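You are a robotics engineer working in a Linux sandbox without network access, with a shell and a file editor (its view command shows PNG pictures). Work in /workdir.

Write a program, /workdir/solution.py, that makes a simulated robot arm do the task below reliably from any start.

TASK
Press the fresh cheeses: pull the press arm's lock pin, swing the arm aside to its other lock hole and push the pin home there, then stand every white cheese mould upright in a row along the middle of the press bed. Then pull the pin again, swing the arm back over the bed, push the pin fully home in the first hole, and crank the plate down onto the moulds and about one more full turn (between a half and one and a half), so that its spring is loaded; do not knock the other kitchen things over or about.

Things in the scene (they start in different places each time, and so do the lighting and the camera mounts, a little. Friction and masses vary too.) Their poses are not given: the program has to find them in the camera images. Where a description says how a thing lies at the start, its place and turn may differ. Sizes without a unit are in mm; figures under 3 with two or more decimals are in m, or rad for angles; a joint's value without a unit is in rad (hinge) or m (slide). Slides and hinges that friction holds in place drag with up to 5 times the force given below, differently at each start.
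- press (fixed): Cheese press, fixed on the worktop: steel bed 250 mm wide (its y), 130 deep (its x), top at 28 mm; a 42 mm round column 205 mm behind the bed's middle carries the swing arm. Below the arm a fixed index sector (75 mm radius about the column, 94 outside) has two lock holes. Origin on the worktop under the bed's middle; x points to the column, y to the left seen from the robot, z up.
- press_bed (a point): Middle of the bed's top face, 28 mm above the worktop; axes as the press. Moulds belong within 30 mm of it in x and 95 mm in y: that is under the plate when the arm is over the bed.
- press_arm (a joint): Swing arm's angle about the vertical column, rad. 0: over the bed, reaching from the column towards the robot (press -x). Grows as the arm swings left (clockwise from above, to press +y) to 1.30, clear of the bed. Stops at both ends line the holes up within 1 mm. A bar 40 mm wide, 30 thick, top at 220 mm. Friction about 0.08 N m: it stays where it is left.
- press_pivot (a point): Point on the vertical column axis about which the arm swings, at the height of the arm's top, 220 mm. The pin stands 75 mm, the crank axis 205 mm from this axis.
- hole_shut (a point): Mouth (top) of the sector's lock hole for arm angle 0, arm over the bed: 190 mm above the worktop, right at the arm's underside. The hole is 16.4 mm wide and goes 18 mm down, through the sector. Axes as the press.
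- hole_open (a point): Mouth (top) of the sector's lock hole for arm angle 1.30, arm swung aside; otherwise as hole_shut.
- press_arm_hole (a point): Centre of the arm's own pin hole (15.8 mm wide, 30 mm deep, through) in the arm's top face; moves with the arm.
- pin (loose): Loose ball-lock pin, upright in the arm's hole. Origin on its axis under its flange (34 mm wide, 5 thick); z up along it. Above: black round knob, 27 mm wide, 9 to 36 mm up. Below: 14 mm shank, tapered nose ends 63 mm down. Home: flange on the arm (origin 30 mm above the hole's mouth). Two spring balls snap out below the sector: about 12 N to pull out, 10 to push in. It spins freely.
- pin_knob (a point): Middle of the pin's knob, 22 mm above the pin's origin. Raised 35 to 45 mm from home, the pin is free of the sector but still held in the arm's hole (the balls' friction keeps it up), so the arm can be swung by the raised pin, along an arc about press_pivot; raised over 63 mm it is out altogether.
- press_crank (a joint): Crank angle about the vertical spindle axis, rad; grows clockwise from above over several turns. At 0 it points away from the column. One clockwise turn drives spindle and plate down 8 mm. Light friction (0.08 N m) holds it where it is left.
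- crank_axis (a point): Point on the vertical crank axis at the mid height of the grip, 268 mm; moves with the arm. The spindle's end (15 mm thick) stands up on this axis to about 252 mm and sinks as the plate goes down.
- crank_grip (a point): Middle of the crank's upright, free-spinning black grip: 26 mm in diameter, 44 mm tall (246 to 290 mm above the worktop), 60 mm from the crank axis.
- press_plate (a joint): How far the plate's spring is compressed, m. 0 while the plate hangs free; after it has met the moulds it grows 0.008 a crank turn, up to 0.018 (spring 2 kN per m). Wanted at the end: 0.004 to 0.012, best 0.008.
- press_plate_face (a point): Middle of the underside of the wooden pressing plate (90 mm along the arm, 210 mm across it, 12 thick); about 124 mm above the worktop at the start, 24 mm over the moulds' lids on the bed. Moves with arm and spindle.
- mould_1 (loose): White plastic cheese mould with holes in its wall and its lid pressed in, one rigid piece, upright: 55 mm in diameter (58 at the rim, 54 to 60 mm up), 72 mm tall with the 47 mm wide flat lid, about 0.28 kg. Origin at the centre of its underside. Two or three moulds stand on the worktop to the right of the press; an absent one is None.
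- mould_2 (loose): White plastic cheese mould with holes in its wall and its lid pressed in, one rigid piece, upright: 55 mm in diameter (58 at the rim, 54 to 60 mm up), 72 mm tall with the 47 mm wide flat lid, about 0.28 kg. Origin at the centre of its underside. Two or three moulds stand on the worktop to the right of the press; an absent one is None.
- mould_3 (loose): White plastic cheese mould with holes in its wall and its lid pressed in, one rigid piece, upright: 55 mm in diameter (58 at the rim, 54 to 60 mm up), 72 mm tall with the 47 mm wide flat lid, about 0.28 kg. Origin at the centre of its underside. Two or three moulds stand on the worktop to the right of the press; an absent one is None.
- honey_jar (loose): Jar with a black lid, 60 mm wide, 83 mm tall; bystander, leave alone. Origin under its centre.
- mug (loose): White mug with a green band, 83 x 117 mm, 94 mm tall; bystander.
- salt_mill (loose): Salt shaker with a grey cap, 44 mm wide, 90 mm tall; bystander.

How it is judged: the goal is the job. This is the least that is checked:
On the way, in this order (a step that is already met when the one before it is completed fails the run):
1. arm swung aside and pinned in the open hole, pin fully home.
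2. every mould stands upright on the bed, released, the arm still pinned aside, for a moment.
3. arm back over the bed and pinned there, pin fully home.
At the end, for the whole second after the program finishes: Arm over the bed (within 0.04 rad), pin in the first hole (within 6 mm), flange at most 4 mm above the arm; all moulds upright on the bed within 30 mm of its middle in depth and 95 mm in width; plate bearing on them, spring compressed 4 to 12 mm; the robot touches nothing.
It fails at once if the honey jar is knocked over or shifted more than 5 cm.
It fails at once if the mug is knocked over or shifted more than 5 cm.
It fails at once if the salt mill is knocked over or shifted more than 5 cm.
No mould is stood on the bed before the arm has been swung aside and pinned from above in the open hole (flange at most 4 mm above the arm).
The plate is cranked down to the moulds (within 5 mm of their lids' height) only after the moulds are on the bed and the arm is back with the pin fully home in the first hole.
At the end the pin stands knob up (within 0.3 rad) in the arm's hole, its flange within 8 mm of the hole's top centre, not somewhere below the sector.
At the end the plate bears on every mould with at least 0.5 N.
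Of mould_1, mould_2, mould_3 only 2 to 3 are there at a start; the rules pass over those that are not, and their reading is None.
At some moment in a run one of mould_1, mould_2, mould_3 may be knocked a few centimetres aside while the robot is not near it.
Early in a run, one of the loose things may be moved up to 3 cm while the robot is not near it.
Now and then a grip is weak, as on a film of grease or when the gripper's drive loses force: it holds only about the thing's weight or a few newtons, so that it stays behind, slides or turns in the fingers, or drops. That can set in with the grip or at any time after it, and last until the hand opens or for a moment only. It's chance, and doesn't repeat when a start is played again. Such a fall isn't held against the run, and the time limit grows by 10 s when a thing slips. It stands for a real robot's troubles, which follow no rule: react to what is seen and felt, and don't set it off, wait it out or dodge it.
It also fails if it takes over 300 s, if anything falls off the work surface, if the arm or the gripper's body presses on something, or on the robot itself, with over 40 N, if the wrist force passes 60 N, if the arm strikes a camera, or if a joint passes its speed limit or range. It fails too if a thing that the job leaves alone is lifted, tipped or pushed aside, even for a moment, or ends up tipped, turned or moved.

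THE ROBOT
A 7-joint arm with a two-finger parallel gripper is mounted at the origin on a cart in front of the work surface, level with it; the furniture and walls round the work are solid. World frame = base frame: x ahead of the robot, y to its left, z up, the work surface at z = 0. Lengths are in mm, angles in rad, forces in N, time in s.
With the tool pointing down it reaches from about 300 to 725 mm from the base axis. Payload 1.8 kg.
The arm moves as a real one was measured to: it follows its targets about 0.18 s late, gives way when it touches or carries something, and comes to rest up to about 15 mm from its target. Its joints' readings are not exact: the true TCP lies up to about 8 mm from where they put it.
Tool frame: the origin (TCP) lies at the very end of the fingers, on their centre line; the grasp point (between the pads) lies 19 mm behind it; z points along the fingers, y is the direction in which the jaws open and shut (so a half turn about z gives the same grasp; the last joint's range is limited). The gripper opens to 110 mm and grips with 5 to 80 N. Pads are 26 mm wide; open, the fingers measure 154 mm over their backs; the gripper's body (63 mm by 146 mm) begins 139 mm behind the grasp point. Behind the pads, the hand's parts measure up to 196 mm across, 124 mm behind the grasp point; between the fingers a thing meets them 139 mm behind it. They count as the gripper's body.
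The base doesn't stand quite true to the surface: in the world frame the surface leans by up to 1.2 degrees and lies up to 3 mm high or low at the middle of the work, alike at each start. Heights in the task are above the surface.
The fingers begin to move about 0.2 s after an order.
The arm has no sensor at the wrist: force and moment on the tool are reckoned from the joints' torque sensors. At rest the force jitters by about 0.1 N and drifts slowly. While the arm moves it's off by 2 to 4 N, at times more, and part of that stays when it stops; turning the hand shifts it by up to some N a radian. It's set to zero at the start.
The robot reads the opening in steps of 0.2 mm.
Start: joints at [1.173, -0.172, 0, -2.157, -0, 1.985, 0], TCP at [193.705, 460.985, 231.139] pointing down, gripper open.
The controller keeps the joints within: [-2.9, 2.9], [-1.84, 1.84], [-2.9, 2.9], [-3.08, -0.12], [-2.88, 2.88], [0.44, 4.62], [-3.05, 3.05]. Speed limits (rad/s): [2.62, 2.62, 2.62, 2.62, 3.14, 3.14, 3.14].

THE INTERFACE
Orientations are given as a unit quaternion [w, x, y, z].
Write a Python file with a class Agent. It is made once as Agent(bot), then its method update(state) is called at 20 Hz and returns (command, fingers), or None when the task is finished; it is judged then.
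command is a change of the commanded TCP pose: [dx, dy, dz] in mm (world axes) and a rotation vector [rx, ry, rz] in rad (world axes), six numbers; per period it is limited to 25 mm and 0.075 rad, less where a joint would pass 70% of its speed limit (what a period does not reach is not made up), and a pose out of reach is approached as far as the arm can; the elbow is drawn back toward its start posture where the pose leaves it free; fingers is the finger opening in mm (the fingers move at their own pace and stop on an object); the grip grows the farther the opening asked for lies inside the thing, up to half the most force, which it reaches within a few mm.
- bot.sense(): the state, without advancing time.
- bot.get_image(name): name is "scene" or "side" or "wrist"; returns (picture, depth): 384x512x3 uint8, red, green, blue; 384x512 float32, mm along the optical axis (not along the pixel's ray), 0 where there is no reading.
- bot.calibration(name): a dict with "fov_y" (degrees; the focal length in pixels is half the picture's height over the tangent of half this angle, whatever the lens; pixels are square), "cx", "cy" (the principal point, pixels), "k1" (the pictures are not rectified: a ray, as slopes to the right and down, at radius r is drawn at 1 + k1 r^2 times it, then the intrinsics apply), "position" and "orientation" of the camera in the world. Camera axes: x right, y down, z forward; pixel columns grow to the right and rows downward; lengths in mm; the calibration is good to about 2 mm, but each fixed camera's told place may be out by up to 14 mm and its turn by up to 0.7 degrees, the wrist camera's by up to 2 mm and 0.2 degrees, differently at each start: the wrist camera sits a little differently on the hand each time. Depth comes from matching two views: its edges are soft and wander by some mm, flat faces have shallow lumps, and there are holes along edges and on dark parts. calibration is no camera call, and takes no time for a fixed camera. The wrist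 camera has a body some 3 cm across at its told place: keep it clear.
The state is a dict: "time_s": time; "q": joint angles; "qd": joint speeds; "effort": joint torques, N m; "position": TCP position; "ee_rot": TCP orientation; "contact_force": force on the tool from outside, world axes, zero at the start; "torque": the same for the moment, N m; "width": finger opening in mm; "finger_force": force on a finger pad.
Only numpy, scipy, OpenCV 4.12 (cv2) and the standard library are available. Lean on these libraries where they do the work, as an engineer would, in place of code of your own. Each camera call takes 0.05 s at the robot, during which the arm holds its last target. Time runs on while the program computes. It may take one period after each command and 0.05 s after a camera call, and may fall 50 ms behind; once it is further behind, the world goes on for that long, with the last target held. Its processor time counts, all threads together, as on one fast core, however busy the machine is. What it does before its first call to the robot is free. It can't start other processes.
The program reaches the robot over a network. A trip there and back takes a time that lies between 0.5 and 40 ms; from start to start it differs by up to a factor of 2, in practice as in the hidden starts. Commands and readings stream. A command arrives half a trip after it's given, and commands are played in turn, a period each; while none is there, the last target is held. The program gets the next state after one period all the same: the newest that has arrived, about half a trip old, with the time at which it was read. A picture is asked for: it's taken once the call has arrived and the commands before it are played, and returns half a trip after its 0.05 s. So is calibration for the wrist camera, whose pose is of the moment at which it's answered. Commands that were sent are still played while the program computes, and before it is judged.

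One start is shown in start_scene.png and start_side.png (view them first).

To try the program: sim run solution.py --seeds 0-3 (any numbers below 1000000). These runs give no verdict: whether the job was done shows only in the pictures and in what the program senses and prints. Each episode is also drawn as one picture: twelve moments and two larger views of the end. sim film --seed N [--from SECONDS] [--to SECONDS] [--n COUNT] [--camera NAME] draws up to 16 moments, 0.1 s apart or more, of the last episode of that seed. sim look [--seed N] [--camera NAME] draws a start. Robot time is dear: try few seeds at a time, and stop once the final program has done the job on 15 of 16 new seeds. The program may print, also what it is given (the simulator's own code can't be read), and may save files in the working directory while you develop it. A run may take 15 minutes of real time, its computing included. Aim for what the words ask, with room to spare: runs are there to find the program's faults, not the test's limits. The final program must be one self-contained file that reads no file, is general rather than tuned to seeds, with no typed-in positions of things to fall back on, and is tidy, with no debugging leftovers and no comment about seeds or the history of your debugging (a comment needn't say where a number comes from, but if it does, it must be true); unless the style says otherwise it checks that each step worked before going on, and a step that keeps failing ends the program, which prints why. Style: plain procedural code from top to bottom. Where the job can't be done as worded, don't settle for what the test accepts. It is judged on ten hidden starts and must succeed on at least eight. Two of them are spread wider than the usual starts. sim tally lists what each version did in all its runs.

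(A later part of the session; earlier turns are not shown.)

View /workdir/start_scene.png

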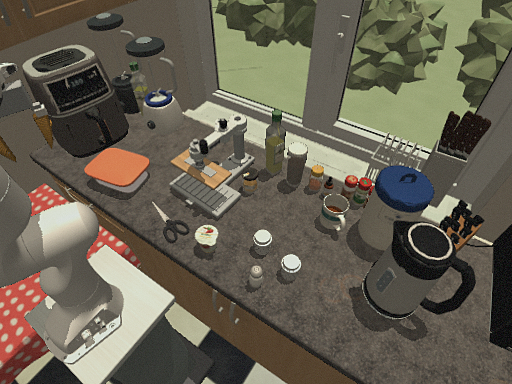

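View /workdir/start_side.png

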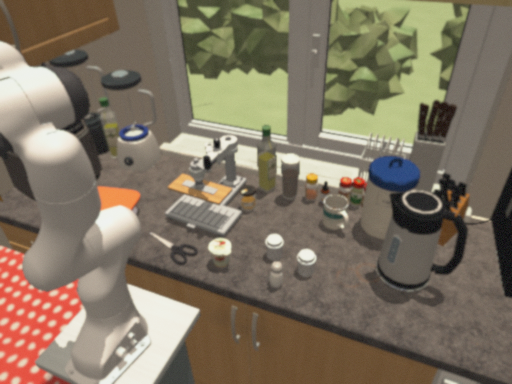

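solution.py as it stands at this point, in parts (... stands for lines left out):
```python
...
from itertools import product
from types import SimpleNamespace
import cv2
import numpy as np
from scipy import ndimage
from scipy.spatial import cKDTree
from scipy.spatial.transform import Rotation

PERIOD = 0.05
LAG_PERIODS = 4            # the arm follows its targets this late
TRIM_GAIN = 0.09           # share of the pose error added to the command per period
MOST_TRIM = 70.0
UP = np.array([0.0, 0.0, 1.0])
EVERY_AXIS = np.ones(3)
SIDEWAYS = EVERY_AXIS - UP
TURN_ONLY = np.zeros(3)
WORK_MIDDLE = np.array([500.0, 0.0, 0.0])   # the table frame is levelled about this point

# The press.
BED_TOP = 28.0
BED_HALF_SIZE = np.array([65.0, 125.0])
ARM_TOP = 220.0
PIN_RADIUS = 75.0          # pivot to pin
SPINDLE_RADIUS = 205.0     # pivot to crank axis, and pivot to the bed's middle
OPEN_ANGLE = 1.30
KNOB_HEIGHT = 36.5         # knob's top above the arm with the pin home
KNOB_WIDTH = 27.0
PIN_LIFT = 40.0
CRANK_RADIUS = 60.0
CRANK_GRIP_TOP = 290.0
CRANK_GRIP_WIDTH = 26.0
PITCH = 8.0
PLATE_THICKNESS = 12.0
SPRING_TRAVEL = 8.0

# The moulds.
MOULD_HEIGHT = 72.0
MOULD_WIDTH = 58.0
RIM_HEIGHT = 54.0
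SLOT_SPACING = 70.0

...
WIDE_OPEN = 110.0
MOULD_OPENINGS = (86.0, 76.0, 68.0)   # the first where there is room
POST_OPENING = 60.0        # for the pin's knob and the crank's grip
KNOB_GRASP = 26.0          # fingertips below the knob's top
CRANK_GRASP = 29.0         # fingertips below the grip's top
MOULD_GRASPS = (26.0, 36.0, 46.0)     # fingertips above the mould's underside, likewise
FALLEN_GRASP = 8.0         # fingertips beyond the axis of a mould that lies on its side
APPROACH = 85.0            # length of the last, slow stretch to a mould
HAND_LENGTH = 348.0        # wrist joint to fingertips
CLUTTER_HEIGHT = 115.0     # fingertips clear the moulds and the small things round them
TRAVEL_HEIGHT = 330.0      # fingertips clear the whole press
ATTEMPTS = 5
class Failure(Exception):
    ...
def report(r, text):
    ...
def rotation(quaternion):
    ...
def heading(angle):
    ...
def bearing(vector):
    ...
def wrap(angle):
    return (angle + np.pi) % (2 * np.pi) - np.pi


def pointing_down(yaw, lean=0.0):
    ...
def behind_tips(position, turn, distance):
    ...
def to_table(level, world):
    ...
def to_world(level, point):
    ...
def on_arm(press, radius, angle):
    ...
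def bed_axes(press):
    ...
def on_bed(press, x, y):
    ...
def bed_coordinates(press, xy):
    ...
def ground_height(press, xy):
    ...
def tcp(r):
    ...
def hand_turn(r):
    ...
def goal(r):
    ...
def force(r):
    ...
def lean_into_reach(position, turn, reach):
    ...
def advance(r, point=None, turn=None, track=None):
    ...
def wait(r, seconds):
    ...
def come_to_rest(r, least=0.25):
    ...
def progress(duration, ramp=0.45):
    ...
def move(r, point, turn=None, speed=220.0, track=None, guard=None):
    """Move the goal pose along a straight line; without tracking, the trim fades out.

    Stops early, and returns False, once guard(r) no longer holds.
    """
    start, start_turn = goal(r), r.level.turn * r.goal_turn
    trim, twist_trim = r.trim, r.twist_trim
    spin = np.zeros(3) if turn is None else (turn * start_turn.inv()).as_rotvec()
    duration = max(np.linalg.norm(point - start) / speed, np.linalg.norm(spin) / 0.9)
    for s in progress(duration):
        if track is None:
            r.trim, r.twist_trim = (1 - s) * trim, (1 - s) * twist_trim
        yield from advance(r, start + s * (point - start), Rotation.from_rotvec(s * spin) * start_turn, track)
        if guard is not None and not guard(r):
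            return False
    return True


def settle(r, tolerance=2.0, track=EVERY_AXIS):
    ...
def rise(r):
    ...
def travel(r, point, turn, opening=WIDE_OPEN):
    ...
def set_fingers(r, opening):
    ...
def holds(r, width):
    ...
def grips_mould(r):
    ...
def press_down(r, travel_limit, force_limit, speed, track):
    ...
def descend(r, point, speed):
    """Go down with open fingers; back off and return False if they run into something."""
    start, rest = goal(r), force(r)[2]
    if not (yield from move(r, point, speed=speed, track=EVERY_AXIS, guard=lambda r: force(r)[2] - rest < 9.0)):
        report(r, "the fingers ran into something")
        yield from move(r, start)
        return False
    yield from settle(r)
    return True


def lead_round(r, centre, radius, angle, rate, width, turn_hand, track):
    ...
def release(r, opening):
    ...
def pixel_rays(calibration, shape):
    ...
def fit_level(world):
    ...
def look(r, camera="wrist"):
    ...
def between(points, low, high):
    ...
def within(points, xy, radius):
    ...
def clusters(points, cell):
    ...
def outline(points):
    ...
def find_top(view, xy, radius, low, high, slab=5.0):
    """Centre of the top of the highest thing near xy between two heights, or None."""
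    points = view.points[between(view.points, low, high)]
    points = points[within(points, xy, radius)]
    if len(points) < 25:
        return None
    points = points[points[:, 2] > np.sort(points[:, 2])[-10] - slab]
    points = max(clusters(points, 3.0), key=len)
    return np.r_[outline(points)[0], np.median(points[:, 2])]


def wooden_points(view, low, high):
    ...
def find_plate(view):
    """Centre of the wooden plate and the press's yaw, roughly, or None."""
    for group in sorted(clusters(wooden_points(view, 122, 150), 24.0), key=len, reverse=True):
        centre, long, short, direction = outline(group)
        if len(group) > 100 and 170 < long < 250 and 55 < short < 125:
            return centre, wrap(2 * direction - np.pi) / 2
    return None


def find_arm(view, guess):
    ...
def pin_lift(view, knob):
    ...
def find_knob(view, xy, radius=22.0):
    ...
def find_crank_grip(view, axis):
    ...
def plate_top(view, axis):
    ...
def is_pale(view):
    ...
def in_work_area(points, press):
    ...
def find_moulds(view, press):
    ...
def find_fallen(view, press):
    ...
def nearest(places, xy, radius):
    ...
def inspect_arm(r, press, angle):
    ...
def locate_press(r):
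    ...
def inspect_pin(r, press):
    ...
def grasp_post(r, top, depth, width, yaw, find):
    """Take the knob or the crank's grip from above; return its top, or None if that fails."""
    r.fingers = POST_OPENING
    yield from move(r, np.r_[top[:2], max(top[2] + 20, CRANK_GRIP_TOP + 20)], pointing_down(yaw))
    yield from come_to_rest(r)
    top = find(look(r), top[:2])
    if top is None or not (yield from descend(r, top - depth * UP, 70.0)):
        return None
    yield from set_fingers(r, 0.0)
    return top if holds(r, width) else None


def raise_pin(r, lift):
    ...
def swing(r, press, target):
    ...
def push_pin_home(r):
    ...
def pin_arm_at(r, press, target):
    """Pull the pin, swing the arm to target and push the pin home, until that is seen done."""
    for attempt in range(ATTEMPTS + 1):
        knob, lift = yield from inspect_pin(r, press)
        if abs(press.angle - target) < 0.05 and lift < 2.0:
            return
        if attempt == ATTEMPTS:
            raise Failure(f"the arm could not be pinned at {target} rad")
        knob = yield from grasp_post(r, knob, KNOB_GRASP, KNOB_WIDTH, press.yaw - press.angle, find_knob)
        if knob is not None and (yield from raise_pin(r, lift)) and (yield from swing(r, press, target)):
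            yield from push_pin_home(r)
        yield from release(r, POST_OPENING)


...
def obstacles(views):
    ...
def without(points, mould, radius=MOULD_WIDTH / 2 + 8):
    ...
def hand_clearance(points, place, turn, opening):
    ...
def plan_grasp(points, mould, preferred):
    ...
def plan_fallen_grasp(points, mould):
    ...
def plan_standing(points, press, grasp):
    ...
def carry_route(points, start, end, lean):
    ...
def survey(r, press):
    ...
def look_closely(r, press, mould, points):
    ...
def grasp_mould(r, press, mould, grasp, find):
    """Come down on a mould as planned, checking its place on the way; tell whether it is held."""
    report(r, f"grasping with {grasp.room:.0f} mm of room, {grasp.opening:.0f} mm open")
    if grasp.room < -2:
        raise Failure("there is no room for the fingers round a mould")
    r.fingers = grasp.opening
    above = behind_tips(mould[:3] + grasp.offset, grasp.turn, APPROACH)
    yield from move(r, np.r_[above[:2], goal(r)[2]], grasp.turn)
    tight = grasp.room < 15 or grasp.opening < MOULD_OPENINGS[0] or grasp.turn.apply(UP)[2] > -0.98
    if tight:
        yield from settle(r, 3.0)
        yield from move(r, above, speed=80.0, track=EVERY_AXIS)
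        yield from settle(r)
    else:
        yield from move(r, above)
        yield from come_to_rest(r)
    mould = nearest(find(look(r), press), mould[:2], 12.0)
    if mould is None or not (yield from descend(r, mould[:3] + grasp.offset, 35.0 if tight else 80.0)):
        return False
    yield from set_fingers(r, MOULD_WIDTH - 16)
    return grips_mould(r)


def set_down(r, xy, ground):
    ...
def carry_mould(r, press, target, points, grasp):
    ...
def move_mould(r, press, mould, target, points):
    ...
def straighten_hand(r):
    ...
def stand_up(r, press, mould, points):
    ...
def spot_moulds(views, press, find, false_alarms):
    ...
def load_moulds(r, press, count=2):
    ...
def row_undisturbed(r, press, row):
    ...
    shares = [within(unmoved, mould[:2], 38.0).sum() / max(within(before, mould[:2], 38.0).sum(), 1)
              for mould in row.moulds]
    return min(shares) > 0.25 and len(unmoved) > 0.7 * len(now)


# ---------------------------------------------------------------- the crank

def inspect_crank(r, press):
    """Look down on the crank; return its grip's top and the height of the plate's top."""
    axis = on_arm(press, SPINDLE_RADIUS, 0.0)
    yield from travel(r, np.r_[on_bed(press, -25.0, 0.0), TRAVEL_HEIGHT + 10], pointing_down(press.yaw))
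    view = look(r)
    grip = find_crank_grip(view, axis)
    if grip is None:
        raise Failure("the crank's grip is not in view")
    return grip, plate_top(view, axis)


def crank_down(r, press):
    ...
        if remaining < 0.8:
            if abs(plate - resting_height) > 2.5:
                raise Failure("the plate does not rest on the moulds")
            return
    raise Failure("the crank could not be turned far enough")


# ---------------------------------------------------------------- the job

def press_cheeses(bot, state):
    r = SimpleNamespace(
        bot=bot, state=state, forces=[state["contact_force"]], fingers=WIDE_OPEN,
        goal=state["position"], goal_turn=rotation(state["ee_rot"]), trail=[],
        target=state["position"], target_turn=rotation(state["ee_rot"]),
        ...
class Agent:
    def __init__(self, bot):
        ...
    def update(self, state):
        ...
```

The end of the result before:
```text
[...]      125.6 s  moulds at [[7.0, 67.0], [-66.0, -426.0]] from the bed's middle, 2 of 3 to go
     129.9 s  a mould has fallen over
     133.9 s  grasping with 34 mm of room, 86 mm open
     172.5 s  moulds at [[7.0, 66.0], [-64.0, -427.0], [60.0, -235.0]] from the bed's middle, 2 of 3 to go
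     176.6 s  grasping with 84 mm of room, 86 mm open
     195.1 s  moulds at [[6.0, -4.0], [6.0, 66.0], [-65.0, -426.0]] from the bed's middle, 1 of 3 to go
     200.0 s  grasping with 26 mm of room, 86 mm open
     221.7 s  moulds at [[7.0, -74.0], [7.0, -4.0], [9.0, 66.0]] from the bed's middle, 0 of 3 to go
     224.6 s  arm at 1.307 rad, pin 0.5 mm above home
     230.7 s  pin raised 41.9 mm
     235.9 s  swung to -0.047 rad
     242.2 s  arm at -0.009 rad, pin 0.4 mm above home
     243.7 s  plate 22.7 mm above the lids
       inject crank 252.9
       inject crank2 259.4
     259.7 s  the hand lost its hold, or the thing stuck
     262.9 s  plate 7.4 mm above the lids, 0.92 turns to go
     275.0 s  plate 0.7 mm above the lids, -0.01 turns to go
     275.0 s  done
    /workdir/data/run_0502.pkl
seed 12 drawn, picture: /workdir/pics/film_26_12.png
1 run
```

```bash
cd /workdir; sim film --seed 12 --from 96 --to 136 --n 16 --camera wrist; rm data/run_0502.pkl; ls -t pics | head -2
```

```text
picture: /workdir/pics/part_3_12.png
part_3_12.png
film_26_12.png
```

View /workdir/pics/part_3_12.png

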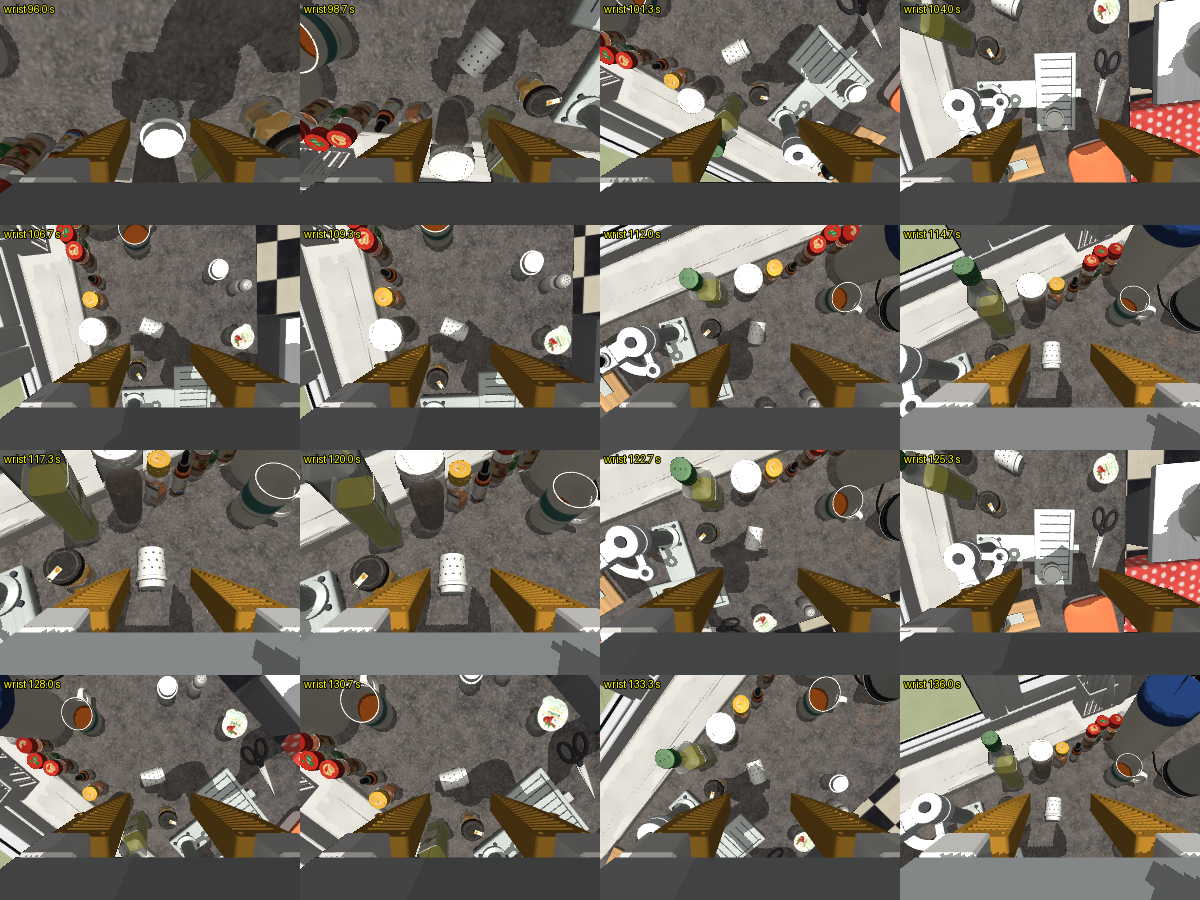

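```bash
cd /workdir; python3 - <<'E'
s=open('solution.py').read()
def rep(a,b):
    global s
    assert s.count(a)==1,(s.count(a),a)
    s=s.replace(a,b)
rep('''    mould = nearest(find(look(r), press), mould[:2], 12.0)
    if mould is None or not (yield from descend(r, mould[:3] + grasp.offset, 35.0 if tight else 80.0)):
        return False
''','''    mould = nearest(find(look(r), press), mould[:2], np.clip(grasp.room - 5, 12.0, 25.0))
    if mould is None:
        report(r, "the mould is not where it was")
        return False
    if not (yield from descend(r, mould[:3] + grasp.offset, 35.0 if tight else 80.0)):
        return False
''')
i=s.index('def inspect_crank('); j=s.index('# ---------------------------------------------------------------- the job')
s=s[:i]+'''def inspect_crank(r, press, axis):
    """Look down on the crank; return its grip's top and the gap between the plate and the lids."""
    yield from travel(r, np.r_[on_bed(press, -25.0, 0.0), TRAVEL_HEIGHT + 10], pointing_down(press.yaw))
    view = look(r)
    grip = find_crank_grip(view, axis)
    if grip is None:
        raise Failure("the crank's grip is not in view")
    gap = plate_top(view, axis) - PLATE_THICKNESS - BED_TOP - MOULD_HEIGHT
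    report(r, f"plate {gap:.1f} mm above the lids")
    return grip, gap


def crank_down(r, press):
    """Crank the plate on to the moulds and one turn further."""
    axis = on_arm(press, SPINDLE_RADIUS, 0.0)
    grip, gap = yield from inspect_crank(r, press, axis)
    turns_left = gap / PITCH + 1
    for _ in range(ATTEMPTS):
        start, turned = bearing(grip[:2] - axis), 0.0
        if (yield from grasp_post(r, grip, CRANK_GRASP, CRANK_GRIP_WIDTH, press.yaw,
                                  lambda view, _: find_crank_grip(view, axis))):
            turned = yield from lead_round(r, axis, CRANK_RADIUS, turns_left * FULL_TURN, 1.5, CRANK_GRIP_WIDTH,
                                           turn_hand=False, track=TURN_ONLY)
        yield from release(r, POST_OPENING)
        grip, gap = yield from inspect_crank(r, press, axis)
        turns_left -= (turned + wrap(start - turned - bearing(grip[:2] - axis))) / FULL_TURN
        if gap > 2.0:   # a plate that still hangs free tells the number of whole turns
            turns_left += round(gap / PITCH + 1 - turns_left)
        if gap < -3.0:
            raise Failure("the plate has gone down past the moulds' lids")
        if turns_left < 0.15:
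            report(r, f"cranked {1 - turns_left:.2f} turns past the lids")
            return
    raise Failure("the crank could not be turned far enough")


'''+s[j:]
rep("SPRING_TRAVEL = 8.0\n","")
rep("UP = np.array([0.0, 0.0, 1.0])\n","FULL_TURN = 2 * np.pi\nUP = np.array([0.0, 0.0, 1.0])\n")
rep("% (2 * np.pi) - np.pi","% FULL_TURN - np.pi")
rep('''from above; return its top, or None if that fails."""''','''from above; tell whether it is held."""''')
rep('''70.0)):
        return None
    yield from set_fingers(r, 0.0)
    return top if holds(r, width) else None
''','''70.0)):
        return False
    yield from set_fingers(r, 0.0)
    return holds(r, width)
''')
rep('''        knob = yield from grasp_post(r, knob, KNOB_GRASP, KNOB_WIDTH, press.yaw - press.angle, find_knob)
        if knob is not None and (yield''','''        held = yield from grasp_post(r, knob, KNOB_GRASP, KNOB_WIDTH, press.yaw - press.angle, find_knob)
        if held and (yield''')
open('solution.py','w').write(s)
E
cat solution.py; awk 'length>120' solution.py
```

```text
"""Cheese press: unpin and swing the arm aside, load the moulds, swing back, pin and crank.

Lengths are in mm, angles in rad, forces in N. Positions are in the table frame: the
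world frame levelled on the worktop as the last wrist picture showed it. Every function
that moves the robot is a generator that yields one command per control period.
"""
from itertools import product
from types import SimpleNamespace

import cv2
import numpy as np
from scipy import ndimage
from scipy.spatial import cKDTree
from scipy.spatial.transform import Rotation

PERIOD = 0.05
LAG_PERIODS = 4            # the arm follows its targets this late
TRIM_GAIN = 0.09           # share of the pose error added to the command per period
MOST_TRIM = 70.0
FULL_TURN = 2 * np.pi
UP = np.array([0.0, 0.0, 1.0])
EVERY_AXIS = np.ones(3)
SIDEWAYS = EVERY_AXIS - UP
TURN_ONLY = np.zeros(3)
WORK_MIDDLE = np.array([500.0, 0.0, 0.0])   # the table frame is levelled about this point

# The press.
BED_TOP = 28.0
BED_HALF_SIZE = np.array([65.0, 125.0])
ARM_TOP = 220.0
PIN_RADIUS = 75.0          # pivot to pin
SPINDLE_RADIUS = 205.0     # pivot to crank axis, and pivot to the bed's middle
OPEN_ANGLE = 1.30
KNOB_HEIGHT = 36.5         # knob's top above the arm with the pin home
KNOB_WIDTH = 27.0
PIN_LIFT = 40.0
CRANK_RADIUS = 60.0
CRANK_GRIP_TOP = 290.0
CRANK_GRIP_WIDTH = 26.0
PITCH = 8.0
PLATE_THICKNESS = 12.0

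# The moulds.
MOULD_HEIGHT = 72.0
MOULD_WIDTH = 58.0
RIM_HEIGHT = 54.0
SLOT_SPACING = 70.0

# The hand.
WIDE_OPEN = 110.0
MOULD_OPENINGS = (86.0, 76.0, 68.0)   # the first where there is room
POST_OPENING = 60.0        # for the pin's knob and the crank's grip
KNOB_GRASP = 26.0          # fingertips below the knob's top
CRANK_GRASP = 29.0         # fingertips below the grip's top
MOULD_GRASPS = (26.0, 36.0, 46.0)     # fingertips above the mould's underside, likewise
FALLEN_GRASP = 8.0         # fingertips beyond the axis of a mould that lies on its side
APPROACH = 85.0            # length of the last, slow stretch to a mould
HAND_LENGTH = 348.0        # wrist joint to fingertips
CLUTTER_HEIGHT = 115.0     # fingertips clear the moulds and the small things round them
TRAVEL_HEIGHT = 330.0      # fingertips clear the whole press
ATTEMPTS = 5


class Failure(Exception):
    """A step that cannot be completed."""


def report(r, text):
    print(f"{r.state['time_s']:6.1f} s  {text}")


# ---------------------------------------------------------------- geometry

def rotation(quaternion):
    return Rotation.from_quat(np.roll(quaternion, -1))


def heading(angle):
    return np.array([np.cos(angle), np.sin(angle)])


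def bearing(vector):
    return np.arctan2(vector[1], vector[0])


def wrap(angle):
    return (angle + np.pi) % FULL_TURN - np.pi


def pointing_down(yaw, lean=0.0):
    """Hand orientation with its camera side (tool x) towards yaw, leaning that way; the jaws move across it."""
    return Rotation.from_euler("xyz", [np.pi, lean, yaw])


def behind_tips(position, turn, distance):
    return position - distance * turn.apply(UP)


def to_table(level, world):
    return (world - level.origin) @ level.turn.as_matrix().T + WORK_MIDDLE


def to_world(level, point):
    return level.turn.inv().apply(point - WORK_MIDDLE) + level.origin


def on_arm(press, radius, angle):
    """Place of a point of the swing arm, at radius from the pivot, for an arm angle."""
    return press.pivot - radius * heading(press.yaw - angle)


def bed_axes(press):
    return np.array([heading(press.yaw), heading(press.yaw + np.pi / 2)])


def on_bed(press, x, y):
    return press.bed + np.array([x, y]) @ bed_axes(press)


def bed_coordinates(press, xy):
    return (xy - press.bed) @ bed_axes(press).T


def ground_height(press, xy):
    return BED_TOP if (np.abs(bed_coordinates(press, xy)) < BED_HALF_SIZE).all() else 0.0


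# ---------------------------------------------------------------- motion

def tcp(r):
    return to_table(r.level, r.state["position"])


def hand_turn(r):
    return r.level.turn * rotation(r.state["ee_rot"])


def goal(r):
    return to_table(r.level, r.goal)


def force(r):
    """Force on the tool, averaged over the last three periods."""
    return np.mean(r.forces[-3:], axis=0)


def lean_into_reach(position, turn, reach):
    """Lean the hand outwards as far as is needed to keep the wrist within reach of the shoulder."""
    shoulder_height, wrist_offset = 333.0, 88.0
    wrist = behind_tips(position, turn, HAND_LENGTH)
    distance = np.linalg.norm(wrist[:2])
    excess = distance - wrist_offset - np.sqrt(reach ** 2 - (wrist[2] - shoulder_height) ** 2)
    return Rotation.from_rotvec(np.cross(wrist, UP) / distance * max(excess, 0.0) / HAND_LENGTH) * turn


def advance(r, point=None, turn=None, track=None):
    """Spend one period, moving the goal pose on to a nearby pose if one is given.

    The arm is soft and its joints stick, so the command is the goal plus a trim. Along
    the axes flagged in track, the trim takes up the gap between the measured pose and
    the goal of one lag ago.
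    """
    if point is not None:
        r.goal = to_world(r.level, point)
    if turn is not None:
        r.goal_turn = r.level.turn.inv() * turn
    goal_turn = lean_into_reach(r.goal, r.goal_turn, 695.0)
    r.trail = r.trail[-LAG_PERIODS:] + [(r.goal, goal_turn)]
    if track is not None:
        due, due_turn = r.trail[0]
        r.trim = r.trim + np.clip(TRIM_GAIN * (due - r.state["position"]), -1.5, 1.5) * track
        r.trim = np.clip(r.trim, -MOST_TRIM, MOST_TRIM)
        twist = (due_turn * rotation(r.state["ee_rot"]).inv()).as_rotvec()
        r.twist_trim = np.clip(r.twist_trim + TRIM_GAIN * twist, -0.15, 0.15)
    target = r.goal + r.trim
    target_turn = lean_into_reach(target, Rotation.from_rotvec(r.twist_trim) * goal_turn, 710.0)
    command = np.r_[target - r.target, (target_turn * r.target_turn.inv()).as_rotvec()]
    r.target, r.target_turn = target, target_turn
    r.state = yield command, r.fingers
    r.forces = r.forces[-2:] + [r.state["contact_force"]]


def wait(r, seconds):
    for _ in range(round(seconds / PERIOD)):
        yield from advance(r)


def come_to_rest(r, least=0.25):
    yield from wait(r, least)
    for _ in range(20):
        if np.abs(r.state["qd"]).max() < 0.015:
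            return
        yield from advance(r)


def progress(duration, ramp=0.45):
    """Fractions of a motion, one per period: duration at full speed, with soft ends."""
    cruise = np.ones(max(int(np.ceil(duration / PERIOD)), 1))
    speed = np.convolve(cruise, np.hanning(round(ramp / PERIOD) + 2)[1:-1])
    return np.cumsum(speed) / speed.sum()


def move(r, point, turn=None, speed=220.0, track=None, guard=None):
    """Move the goal pose along a straight line; without tracking, the trim fades out.

    Stops early, and returns False, once guard(r) no longer holds.
    """
    start, start_turn = goal(r), r.level.turn * r.goal_turn
    trim, twist_trim = r.trim, r.twist_trim
    spin = np.zeros(3) if turn is None else (turn * start_turn.inv()).as_rotvec()
    duration = max(np.linalg.norm(point - start) / speed, np.linalg.norm(spin) / 0.9)
    for s in progress(duration):
        if track is None:
            r.trim, r.twist_trim = (1 - s) * trim, (1 - s) * twist_trim
        yield from advance(r, start + s * (point - start), Rotation.from_rotvec(s * spin) * start_turn, track)
        if guard is not None and not guard(r):
            return False
    return True


def settle(r, tolerance=2.0, track=EVERY_AXIS):
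    """Track the goal until the measured pose has reached it."""
    for period in range(50):
        error = (r.goal - r.state["position"]) * track
        distance = np.linalg.norm(error)
        if period >= LAG_PERIODS and distance < tolerance:
            break
        if distance > tolerance and np.abs(r.state["qd"]).max() < 0.01:
            r.trim = r.trim + 0.25 * error / distance   # break the joints' stiction sooner
        yield from advance(r, track=track)
    yield from come_to_rest(r, 0.1)


def rise(r):
    """Go straight up to the travel height, with care as long as the fingers are among things."""
    if goal(r)[2] < CLUTTER_HEIGHT - 10:
        yield from move(r, np.r_[goal(r)[:2], CLUTTER_HEIGHT], speed=100.0, track=EVERY_AXIS)
    if goal(r)[2] < TRAVEL_HEIGHT - 3:
        yield from move(r, np.r_[goal(r)[:2], TRAVEL_HEIGHT])


def travel(r, point, turn, opening=WIDE_OPEN):
    """Go up, across above everything on the worktop, and down to a pose."""
    yield from rise(r)
    r.fingers = opening
    yield from move(r, np.r_[point[:2], max(point[2], TRAVEL_HEIGHT)], turn)
    if point[2] < TRAVEL_HEIGHT:
        yield from move(r, point)
    yield from come_to_rest(r)


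def set_fingers(r, opening):
    """Order an opening and wait until the fingers stand still."""
    r.fingers = opening
    yield from wait(r, 0.35)
    for _ in range(30):
        before = r.state["width"]
        yield from wait(r, 0.1)
        if abs(r.state["width"] - before) < 0.3:
            return


def holds(r, width):
    """Whether the fingers are shut on something about that wide (the pads give a few mm)."""
    return width - 12 < r.state["width"] < width + 6


def grips_mould(r):
    return holds(r, MOULD_WIDTH) and r.state["finger_force"] > 15.0


def press_down(r, travel_limit, force_limit, speed, track):
    """Lower the hand until it meets force_limit."""
    rest = force(r)[2]
    for _ in range(int(travel_limit / (speed * PERIOD))):
        yield from advance(r, goal(r) - speed * PERIOD * UP, track=track)
        if force(r)[2] - rest > force_limit:
            return


def descend(r, point, speed):
    """Go down with open fingers; back off and return False if they run into something."""
    start, rest = goal(r), force(r)[2]
    if not (yield from move(r, point, speed=speed, track=EVERY_AXIS, guard=lambda r: force(r)[2] - rest < 9.0)):
        report(r, "the fingers ran into something")
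        yield from move(r, start)
        return False
    yield from settle(r)
    return True


def lead_round(r, centre, radius, angle, rate, width, turn_hand, track):
    """Lead a held post clockwise through angle about centre; return how far it went.

    The trim points along the tangent and grows to what the drag needs. The motion ends
    early if the post leaves the fingers or sticks.
    """
    start, height, start_turn = bearing(tcp(r)[:2] - centre), tcp(r)[2], r.level.turn * r.goal_turn
    plan = angle * np.r_[progress(abs(angle) / rate, ramp=0.7), np.ones(26)]
    turned = lead = 0.0
    for period, wanted in enumerate(plan):
        behind = plan[max(period - LAG_PERIODS, 0)] - turned
        lead = np.clip(lead + TRIM_GAIN * radius * behind, -MOST_TRIM, MOST_TRIM)
        r.trim = np.r_[lead * heading(start - turned - np.pi / 2), r.trim[2]]
        place = centre + radius * heading(start - wanted)
        turn = Rotation.from_rotvec(-turned * UP) * start_turn if turn_hand else None
        yield from advance(r, np.r_[place, height], turn, track)
        if not holds(r, width) or abs(behind) > 0.9 or np.linalg.norm(force(r)) > 30.0:
            report(r, "the hand lost its hold, or the thing stuck")
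            break
        turned += wrap(start - turned - bearing(tcp(r)[:2] - centre))
        if wanted == angle and abs(angle - turned) < 0.02:
            break
    return turned


def release(r, opening):
    """Take the load off the hand, so that it does not jump, and open the fingers."""
    yield from move(r, tcp(r))
    yield from come_to_rest(r, 0.15)
    yield from set_fingers(r, opening)


# ---------------------------------------------------------------- vision

def pixel_rays(calibration, shape):
    focal = shape[0] / 2 / np.tan(np.radians(calibration["fov_y"]) / 2)
    matrix = np.array([[focal, 0, calibration["cx"]], [0, focal, calibration["cy"]], [0, 0, 1]])
    pixels = np.dstack(np.meshgrid(np.arange(shape[1]), np.arange(shape[0]))).astype(np.float32)
    slopes = cv2.undistortPoints(pixels.reshape(-1, 1, 2), matrix, np.array([calibration["k1"], 0, 0, 0]))
    return np.dstack([slopes.reshape(*shape, 2), np.ones(shape)])


def fit_level(world):
    """The table frame, from the plane of the worktop among the points."""
    near = world[::7] - WORK_MIDDLE
    near = near[(np.abs(near[:, 2]) < 26) & (np.abs(near[:, 0]) < 260) & (np.abs(near[:, 1]) < 600)]
    if len(near) < 300:
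        raise Failure("the worktop is not in view")
    design = np.c_[near[:, :2], np.ones(len(near))]
    residual = near[:, 2] - np.median(near[:, 2])
    for band in (10.0, 6.0, 4.0, 3.0, 2.5):
        inside = np.abs(residual) < band
        plane = np.linalg.lstsq(design[inside], near[inside, 2], rcond=None)[0]
        residual = near[:, 2] - design @ plane
    turn = Rotation.align_vectors([UP], [[-plane[0], -plane[1], 1.0]])[0]
    return SimpleNamespace(turn=turn, origin=WORK_MIDDLE + plane[2] * UP)


def look(r, camera="wrist"):
    """Coloured points in the table frame, without the hand and the soft depth edges."""
    picture, depth = r.bot.get_image(camera)
    calibration = r.bot.calibration(camera)
    if camera not in r.rays:
        r.rays[camera] = pixel_rays(calibration, depth.shape)
    camera_turn = rotation(calibration["orientation"]).as_matrix()
    world = (r.rays[camera] * depth[..., None]) @ camera_turn.T + calibration["position"]

    seen = depth > 0
    kernel = np.ones((3, 3), np.uint8)
    step = cv2.dilate(depth, kernel) - cv2.erode(np.where(seen, depth, np.float32(1e4)), kernel)
    tool = (world - r.state["position"]) @ rotation(r.state["ee_rot"]).as_matrix()
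    near_hand = seen & (tool[..., 2] < 4) & (np.abs(tool[..., 0]) < 36) & (np.abs(tool[..., 1]) < 110)
    hand = near_hand & ((np.abs(tool[..., 1]) > r.state["width"] / 2 - 2) | (tool[..., 2] < -110))
    keep = seen & (step < 0.035 * depth) & (cv2.dilate(hand.astype(np.uint8), kernel, iterations=2) == 0)

    level = fit_level(world[keep])
    points = to_table(level, world[keep])
    if camera == "wrist":
        r.level = level
    else:
        points += r.camera_shift[camera]
    return SimpleNamespace(points=points, colours=picture[keep].astype(float))


def between(points, low, high):
    return (points[:, 2] > low) & (points[:, 2] < high)


def within(points, xy, radius):
    return np.linalg.norm(points[:, :2] - xy, axis=1) < radius


def clusters(points, cell):
    """Split points into the groups that hang together seen from above."""
    if len(points) == 0:
        return []
    cells = ((points[:, :2] - points[:, :2].min(axis=0)) / cell).astype(int)
    grid = np.zeros(cells.max(axis=0) + 1, bool)
    grid[tuple(cells.T)] = True
    labels, count = ndimage.label(grid, np.ones((3, 3)))
    labels = labels[tuple(cells.T)]
    return [points[labels == label] for label in range(1, count + 1)]


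def outline(points):
    """Centre, long side, short side and bearing of the long side, seen from above."""
    corners = cv2.boxPoints(cv2.minAreaRect(points[:, :2].astype(np.float32))).astype(float)
< truncated lines 399-729 >
...Held with the hand leaning
    towards its base it cannot be stood up, and is laid down there for a better grasp.
    """
    rise_angle, middle_height = (1.24, 55.0) if grasp.pitch >= 0 else (0.0, 41.0)
    points = points[::2]
    poses = []
    for shift in np.mgrid[-105:106:35, -470:-189:35].reshape(2, -1).T:
        spot = press.bed + shift
        if not 430 < np.linalg.norm(spot) < 630 or within(points, spot, 70.0).any():
            continue
        for direction in bearing(spot) + np.array([-1.7, -1.4, -1.1, 1.1, 1.4, 1.7]):
            standing = Rotation.from_euler("yz", [-rise_angle, direction])
            place, turn = np.r_[spot, middle_height] + standing.apply(grasp.tips), standing * grasp.hold
            wrist = behind_tips(place, turn, HAND_LENGTH)
            if 430 < np.linalg.norm(wrist[:2]) < 680:
                near = points[within(points, (spot + wrist[:2]) / 2, 300.0)]
                room = min(hand_clearance(near, place + height * UP, turn, WIDE_OPEN) for height in (-12, 70))
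                poses.append((room, place, turn, direction + grasp.flip))
    if not poses or max(pose[0] for pose in poses) < 8:
        raise Failure("there is no room to stand a fallen mould up")
    return max(poses, key=lambda pose: pose[0])[1:]


def carry_route(points, start, end, lean):
    """The lowest short way for a held mould: a via point, its underside's height, spots on the way."""
    fractions = np.linspace(0, 1, 16)[:, None]
    routes = []
    for shift in np.mgrid[-160:161:40, -80:81:80].reshape(2, -1).T:
        via = (start + end) / 2 + shift
        over_worktop = via[0] > min(start[0], end[0] - 120)
        if shift.any() and not (over_worktop and np.linalg.norm(via) < 700):
            continue
        path = np.vstack([start + fractions * (via - start), via + fractions * (end - via)])
        distance = cKDTree(path).query(points[:, :2], distance_upper_bound=200.0)[0]
        under_fingers = points[distance < 62, 2].max(initial=BED_TOP)
        under_hand = points[distance < 100 + 200 * lean, 2].max(initial=0.0)
        height = max(under_fingers, under_hand - 130) + 20
        length = np.linalg.norm(via - start) + np.linalg.norm(end - via)
        routes.append((height + 0.2 * length, via, height, path))
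    return min(routes, key=lambda route: route[0])[1:]


def survey(r, press):
    """Look at the bed from above, and at the worktop with the fixed cameras."""
    yield from travel(r, np.r_[on_bed(press, 0.0, 10.0), TRAVEL_HEIGHT], pointing_down(press.yaw - np.pi / 2))
    return [look(r), look(r, "scene"), look(r, "side")]


def look_closely(r, press, mould, points):
    """Hover over a mould's place; return the view, the obstacles brought up to date and the hand's yaw."""
    yaw = plan_grasp(without(points, mould, 45.0), mould, press.yaw - np.pi / 2).yaw
    height = max(mould[2] + 235, points[within(points, mould[:2], 110.0), 2].max(initial=0.0) + 25)
    yield from travel(r, np.r_[mould[:2], height], pointing_down(yaw), MOULD_OPENINGS[0])
    view = look(r)
    stale = within(points, mould[:2], 95.0) & (points[:, 2] < 105)
    return view, np.vstack([points[~stale], obstacles([view])]), yaw


def grasp_mould(r, press, mould, grasp, find):
    """Come down on a mould as planned, checking its place on the way; tell whether it is held."""
    report(r, f"grasping with {grasp.room:.0f} mm of room, {grasp.opening:.0f} mm open")
    if grasp.room < -2:
        raise Failure("there is no room for the fingers round a mould")
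    r.fingers = grasp.opening
    above = behind_tips(mould[:3] + grasp.offset, grasp.turn, APPROACH)
    yield from move(r, np.r_[above[:2], goal(r)[2]], grasp.turn)
    tight = grasp.room < 15 or grasp.opening < MOULD_OPENINGS[0] or grasp.turn.apply(UP)[2] > -0.98
    if tight:
        yield from settle(r, 3.0)
        yield from move(r, above, speed=80.0, track=EVERY_AXIS)
        yield from settle(r)
    else:
        yield from move(r, above)
        yield from come_to_rest(r)
    mould = nearest(find(look(r), press), mould[:2], np.clip(grasp.room - 5, 12.0, 25.0))
    if mould is None:
        report(r, "the mould is not where it was")
        return False
    if not (yield from descend(r, mould[:3] + grasp.offset, 35.0 if tight else 80.0)):
        return False
    yield from set_fingers(r, MOULD_WIDTH - 16)
    return grips_mould(r)


def set_down(r, xy, ground):
    """Stand the held mould on the ground at xy, going by where its lid is seen in the hand."""
    yield from come_to_rest(r)
    lid = find_top(look(r), tcp(r)[:2], 42.0, tcp(r)[2], tcp(r)[2] + MOULD_HEIGHT)
    if lid is None or not holds(r, MOULD_WIDTH):
        report(r, "the mould slipped out")
        return
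    place = tcp(r) + np.r_[xy, ground + MOULD_HEIGHT + 10] - lid
    yield from move(r, place, speed=60.0, track=EVERY_AXIS)
    yield from settle(r, 2.0, SIDEWAYS)
    yield from press_down(r, 40.0, 6.0, 25.0, SIDEWAYS)
    yield from move(r, np.r_[goal(r)[:2], tcp(r)[2] - 6], track=SIDEWAYS)


def carry_mould(r, press, target, points, grasp):
    """Carry the held mould to target on the bed; if the grip goes weak, stand it on the nearest free spot."""
    start = goal(r)
    via, height, path = carry_route(points, start[:2], target, grasp.lean)
    height += grasp.offset[2]
    for xy, turn in ((start[:2], None), (via, None), (target, pointing_down(press.yaw - np.pi / 2, grasp.lean))):
        if not (yield from move(r, np.r_[xy, height], turn, 140.0, EVERY_AXIS, guard=grips_mould)):
            report(r, "the grip on the mould is weak")
            free = [spot for spot in path if not within(points, spot, 70.0).any()] + [start[:2], target]
            target = nearest(free, goal(r)[:2], np.inf)
            if holds(r, MOULD_WIDTH):
                yield from move(r, np.r_[target, goal(r)[2]], speed=140.0, track=EVERY_AXIS,
                                guard=lambda r: holds(r, MOULD_WIDTH))
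            break
    yield from set_down(r, target, ground_height(press, target))


def move_mould(r, press, mould, target, points):
    """Take the upright mould to target on the bed; return False if a close look shows none."""
    view, points, yaw = yield from look_closely(r, press, mould, points)
    mould = nearest(find_moulds(view, press), mould[:2], 45.0)
    if mould is None:
        return False
    points = without(points, mould)
    grasp = plan_grasp(points, mould, yaw)
    if (yield from grasp_mould(r, press, mould, grasp, find_moulds)):
        yield from carry_mould(r, press, target, points, grasp)
    yield from set_fingers(r, grasp.opening)
    return True


def straighten_hand(r):
    """At the travel height, point the hand down with its last joint in the middle of its range."""
    yield from rise(r)
    yield from move(r, goal(r), pointing_down(bearing(goal(r))))


def stand_up(r, press, mould, points):
    """Stand a fallen mould upright on the worktop; return False if a close look shows none."""
    view, points, _ = yield from look_closely(r, press, mould, points)
    mould = nearest(find_fallen(view, press), mould[:2], 45.0)
    if mould is None:
        return False
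    report(r, "a mould has fallen over")
    along, across, height = Rotation.from_euler("z", -mould[3]).apply(points - mould[:3]).T
    points = points[(np.abs(along) > 44) | (np.abs(across) > 36) | (height > 66)]
    grasp = plan_fallen_grasp(points, mould)
    place, turn, yaw = plan_standing(points, press, grasp)
    yield from straighten_hand(r)
    held = yield from grasp_mould(r, press, mould, grasp, find_fallen)
    if not held:
        yield from set_fingers(r, grasp.opening)
    yield from move(r, behind_tips(mould[:3] + grasp.offset, grasp.turn, APPROACH), speed=70.0, track=EVERY_AXIS)
    yield from straighten_hand(r)
    if held and holds(r, MOULD_WIDTH):
        yield from move(r, np.r_[place[:2], TRAVEL_HEIGHT], pointing_down(bearing(place)))
        yield from move(r, goal(r), pointing_down(yaw))
        yield from move(r, goal(r), turn)
        yield from move(r, place + 70 * UP)
        yield from move(r, place, speed=60.0, track=EVERY_AXIS)
        yield from settle(r, 3.0)
        yield from press_down(r, 45.0, 5.0, 25.0, SIDEWAYS)
        yield from release(r, WIDE_OPEN)
        yield from wait(r, 0.5)
        yield from rise(r)
        yield from move(r, goal(r), pointing_down(yaw))
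        yield from straighten_hand(r)
    return True


def spot_moulds(views, press, find, false_alarms):
    """What find sees in a survey. The blurred side view only counts where the others are blind."""
    wrist, scene, side = views
    sharp = np.vstack([view.points[between(view.points, 45, 110)] for view in (wrist, scene)])
    distant = find(scene, press) + [mould for mould in find(side, press) if within(sharp, mould[:2], 25.0).sum() < 30]
    moulds = find(wrist, press)
    for mould in distant:
        if nearest(moulds, mould[:2], 40.0) is None and nearest(false_alarms, mould[:2], 20.0) is None:
            moulds.append(mould)
    return moulds


def load_moulds(r, press, count=2):
    """Stand every mould, at least count, in a row along the bed's middle; return the row as last seen."""
    false_alarms = []
    for _ in range(4 + ATTEMPTS):
        views = yield from survey(r, press)
        moulds = spot_moulds(views, press, find_moulds, false_alarms)
        fallen = spot_moulds(views, press, find_fallen, false_alarms)
        count = min(max(count, len(moulds) + len(fallen)), 3)
        slots = [on_bed(press, 0.0, SLOT_SPACING * ((count - 1) / 2 - index)) for index in range(count)]
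        placed = [nearest(moulds, slot, 15.0) for slot in slots]
        free = [slot for slot, mould in zip(slots, placed) if mould is None]
        waiting = [mould for mould in moulds if not any(mould is other for other in placed)]
        report(r, f"moulds at {[bed_coordinates(press, mould[:2]).round().tolist() for mould in moulds]}"
                  f" from the bed's middle, {len(free)} of {count} to go")
        if not free:
            return SimpleNamespace(moulds=placed, view=views[1])
        if not fallen and not waiting:
            continue
        mould = nearest(fallen or waiting, press.bed, np.inf)
        points = obstacles(views[:2])
        if not (yield from stand_up(r, press, mould, points) if fallen else move_mould(r, press, mould, free[0], points)):
            report(r, "no mould there after all")
            false_alarms.append(mould)
            count = max(count - 1, 2)
    raise Failure(f"{len(free)} of the {count} moulds could not be found or stood on the bed")


def row_undisturbed(r, press, row):
    """Whether the moulds' walls, seen under the plate by the scene camera, are where they were."""
    walls = []
    for view in (row.view, look(r, "scene")):
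        points = view.points[between(view.points, BED_TOP + 6, BED_TOP + 28)]
        walls.append(points[(np.abs(bed_coordinates(press, points[:, :2])) < BED_HALF_SIZE).all(axis=1)])
    before, now = walls
    unmoved = now[cKDTree(before).query(now)[0] < 6.0]
    shares = [within(unmoved, mould[:2], 38.0).sum() / max(within(before, mould[:2], 38.0).sum(), 1)
              for mould in row.moulds]
    return min(shares) > 0.25 and len(unmoved) > 0.7 * len(now)


# ---------------------------------------------------------------- the crank

def inspect_crank(r, press, axis):
    """Look down on the crank; return its grip's top and the gap between the plate and the lids."""
    yield from travel(r, np.r_[on_bed(press, -25.0, 0.0), TRAVEL_HEIGHT + 10], pointing_down(press.yaw))
    view = look(r)
    grip = find_crank_grip(view, axis)
    if grip is None:
        raise Failure("the crank's grip is not in view")
    gap = plate_top(view, axis) - PLATE_THICKNESS - BED_TOP - MOULD_HEIGHT
    report(r, f"plate {gap:.1f} mm above the lids")
    return grip, gap


def crank_down(r, press):
    """Crank the plate on to the moulds and one turn further."""
    axis = on_arm(press, SPINDLE_RADIUS, 0.0)
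    grip, gap = yield from inspect_crank(r, press, axis)
    turns_left = gap / PITCH + 1
    for _ in range(ATTEMPTS):
        start, turned = bearing(grip[:2] - axis), 0.0
        if (yield from grasp_post(r, grip, CRANK_GRASP, CRANK_GRIP_WIDTH, press.yaw,
                                  lambda view, _: find_crank_grip(view, axis))):
            turned = yield from lead_round(r, axis, CRANK_RADIUS, turns_left * FULL_TURN, 1.5, CRANK_GRIP_WIDTH,
                                           turn_hand=False, track=TURN_ONLY)
        yield from release(r, POST_OPENING)
        grip, gap = yield from inspect_crank(r, press, axis)
        turns_left -= (turned + wrap(start - turned - bearing(grip[:2] - axis))) / FULL_TURN
        if gap > 2.0:   # a plate that still hangs free tells the number of whole turns
            turns_left += round(gap / PITCH + 1 - turns_left)
        if gap < -3.0:
            raise Failure("the plate has gone down past the moulds' lids")
        if turns_left < 0.15:
            report(r, f"cranked {1 - turns_left:.2f} turns past the lids")
            return
    raise Failure("the crank could not be turned far enough")


# ---------------------------------------------------------------- the job

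def press_cheeses(bot, state):
    r = SimpleNamespace(
        bot=bot, state=state, forces=[state["contact_force"]], fingers=WIDE_OPEN,
        goal=state["position"], goal_turn=rotation(state["ee_rot"]), trail=[],
        target=state["position"], target_turn=rotation(state["ee_rot"]),
        trim=np.zeros(3), twist_trim=np.zeros(3),
        level=SimpleNamespace(turn=Rotation.identity(), origin=WORK_MIDDLE),
        rays={}, camera_shift={"scene": np.zeros(3), "side": np.zeros(3)})
    try:
        press = yield from locate_press(r)
        yield from pin_arm_at(r, press, OPEN_ANGLE)
        row = yield from load_moulds(r, press)
        yield from pin_arm_at(r, press, 0.0)
        if not row_undisturbed(r, press, row):
            report(r, "a mould seems to have been knocked out of the row")
            yield from pin_arm_at(r, press, OPEN_ANGLE)
            yield from load_moulds(r, press, len(row.moulds))
            yield from pin_arm_at(r, press, 0.0)
        yield from crank_down(r, press)
        report(r, "done")
    except Failure as failure:
        report(r, f"giving up: {failure}")


class Agent:
    def __init__(self, bot):
        self.bot = bot
        self.job = None

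    def update(self, state):
        try:
            if self.job is None:
                self.job = press_cheeses(self.bot, state)
                return next(self.job)
            return self.job.send(state)
        except StopIteration:
            return None
                    and abs(np.percentile(body[:, 2], 90) - ground - 55) < 5 and within(higher, centre, 25.0).sum() < 4):
        if not (yield from stand_up(r, press, mould, points) if fallen else move_mould(r, press, mould, free[0], points)):
```

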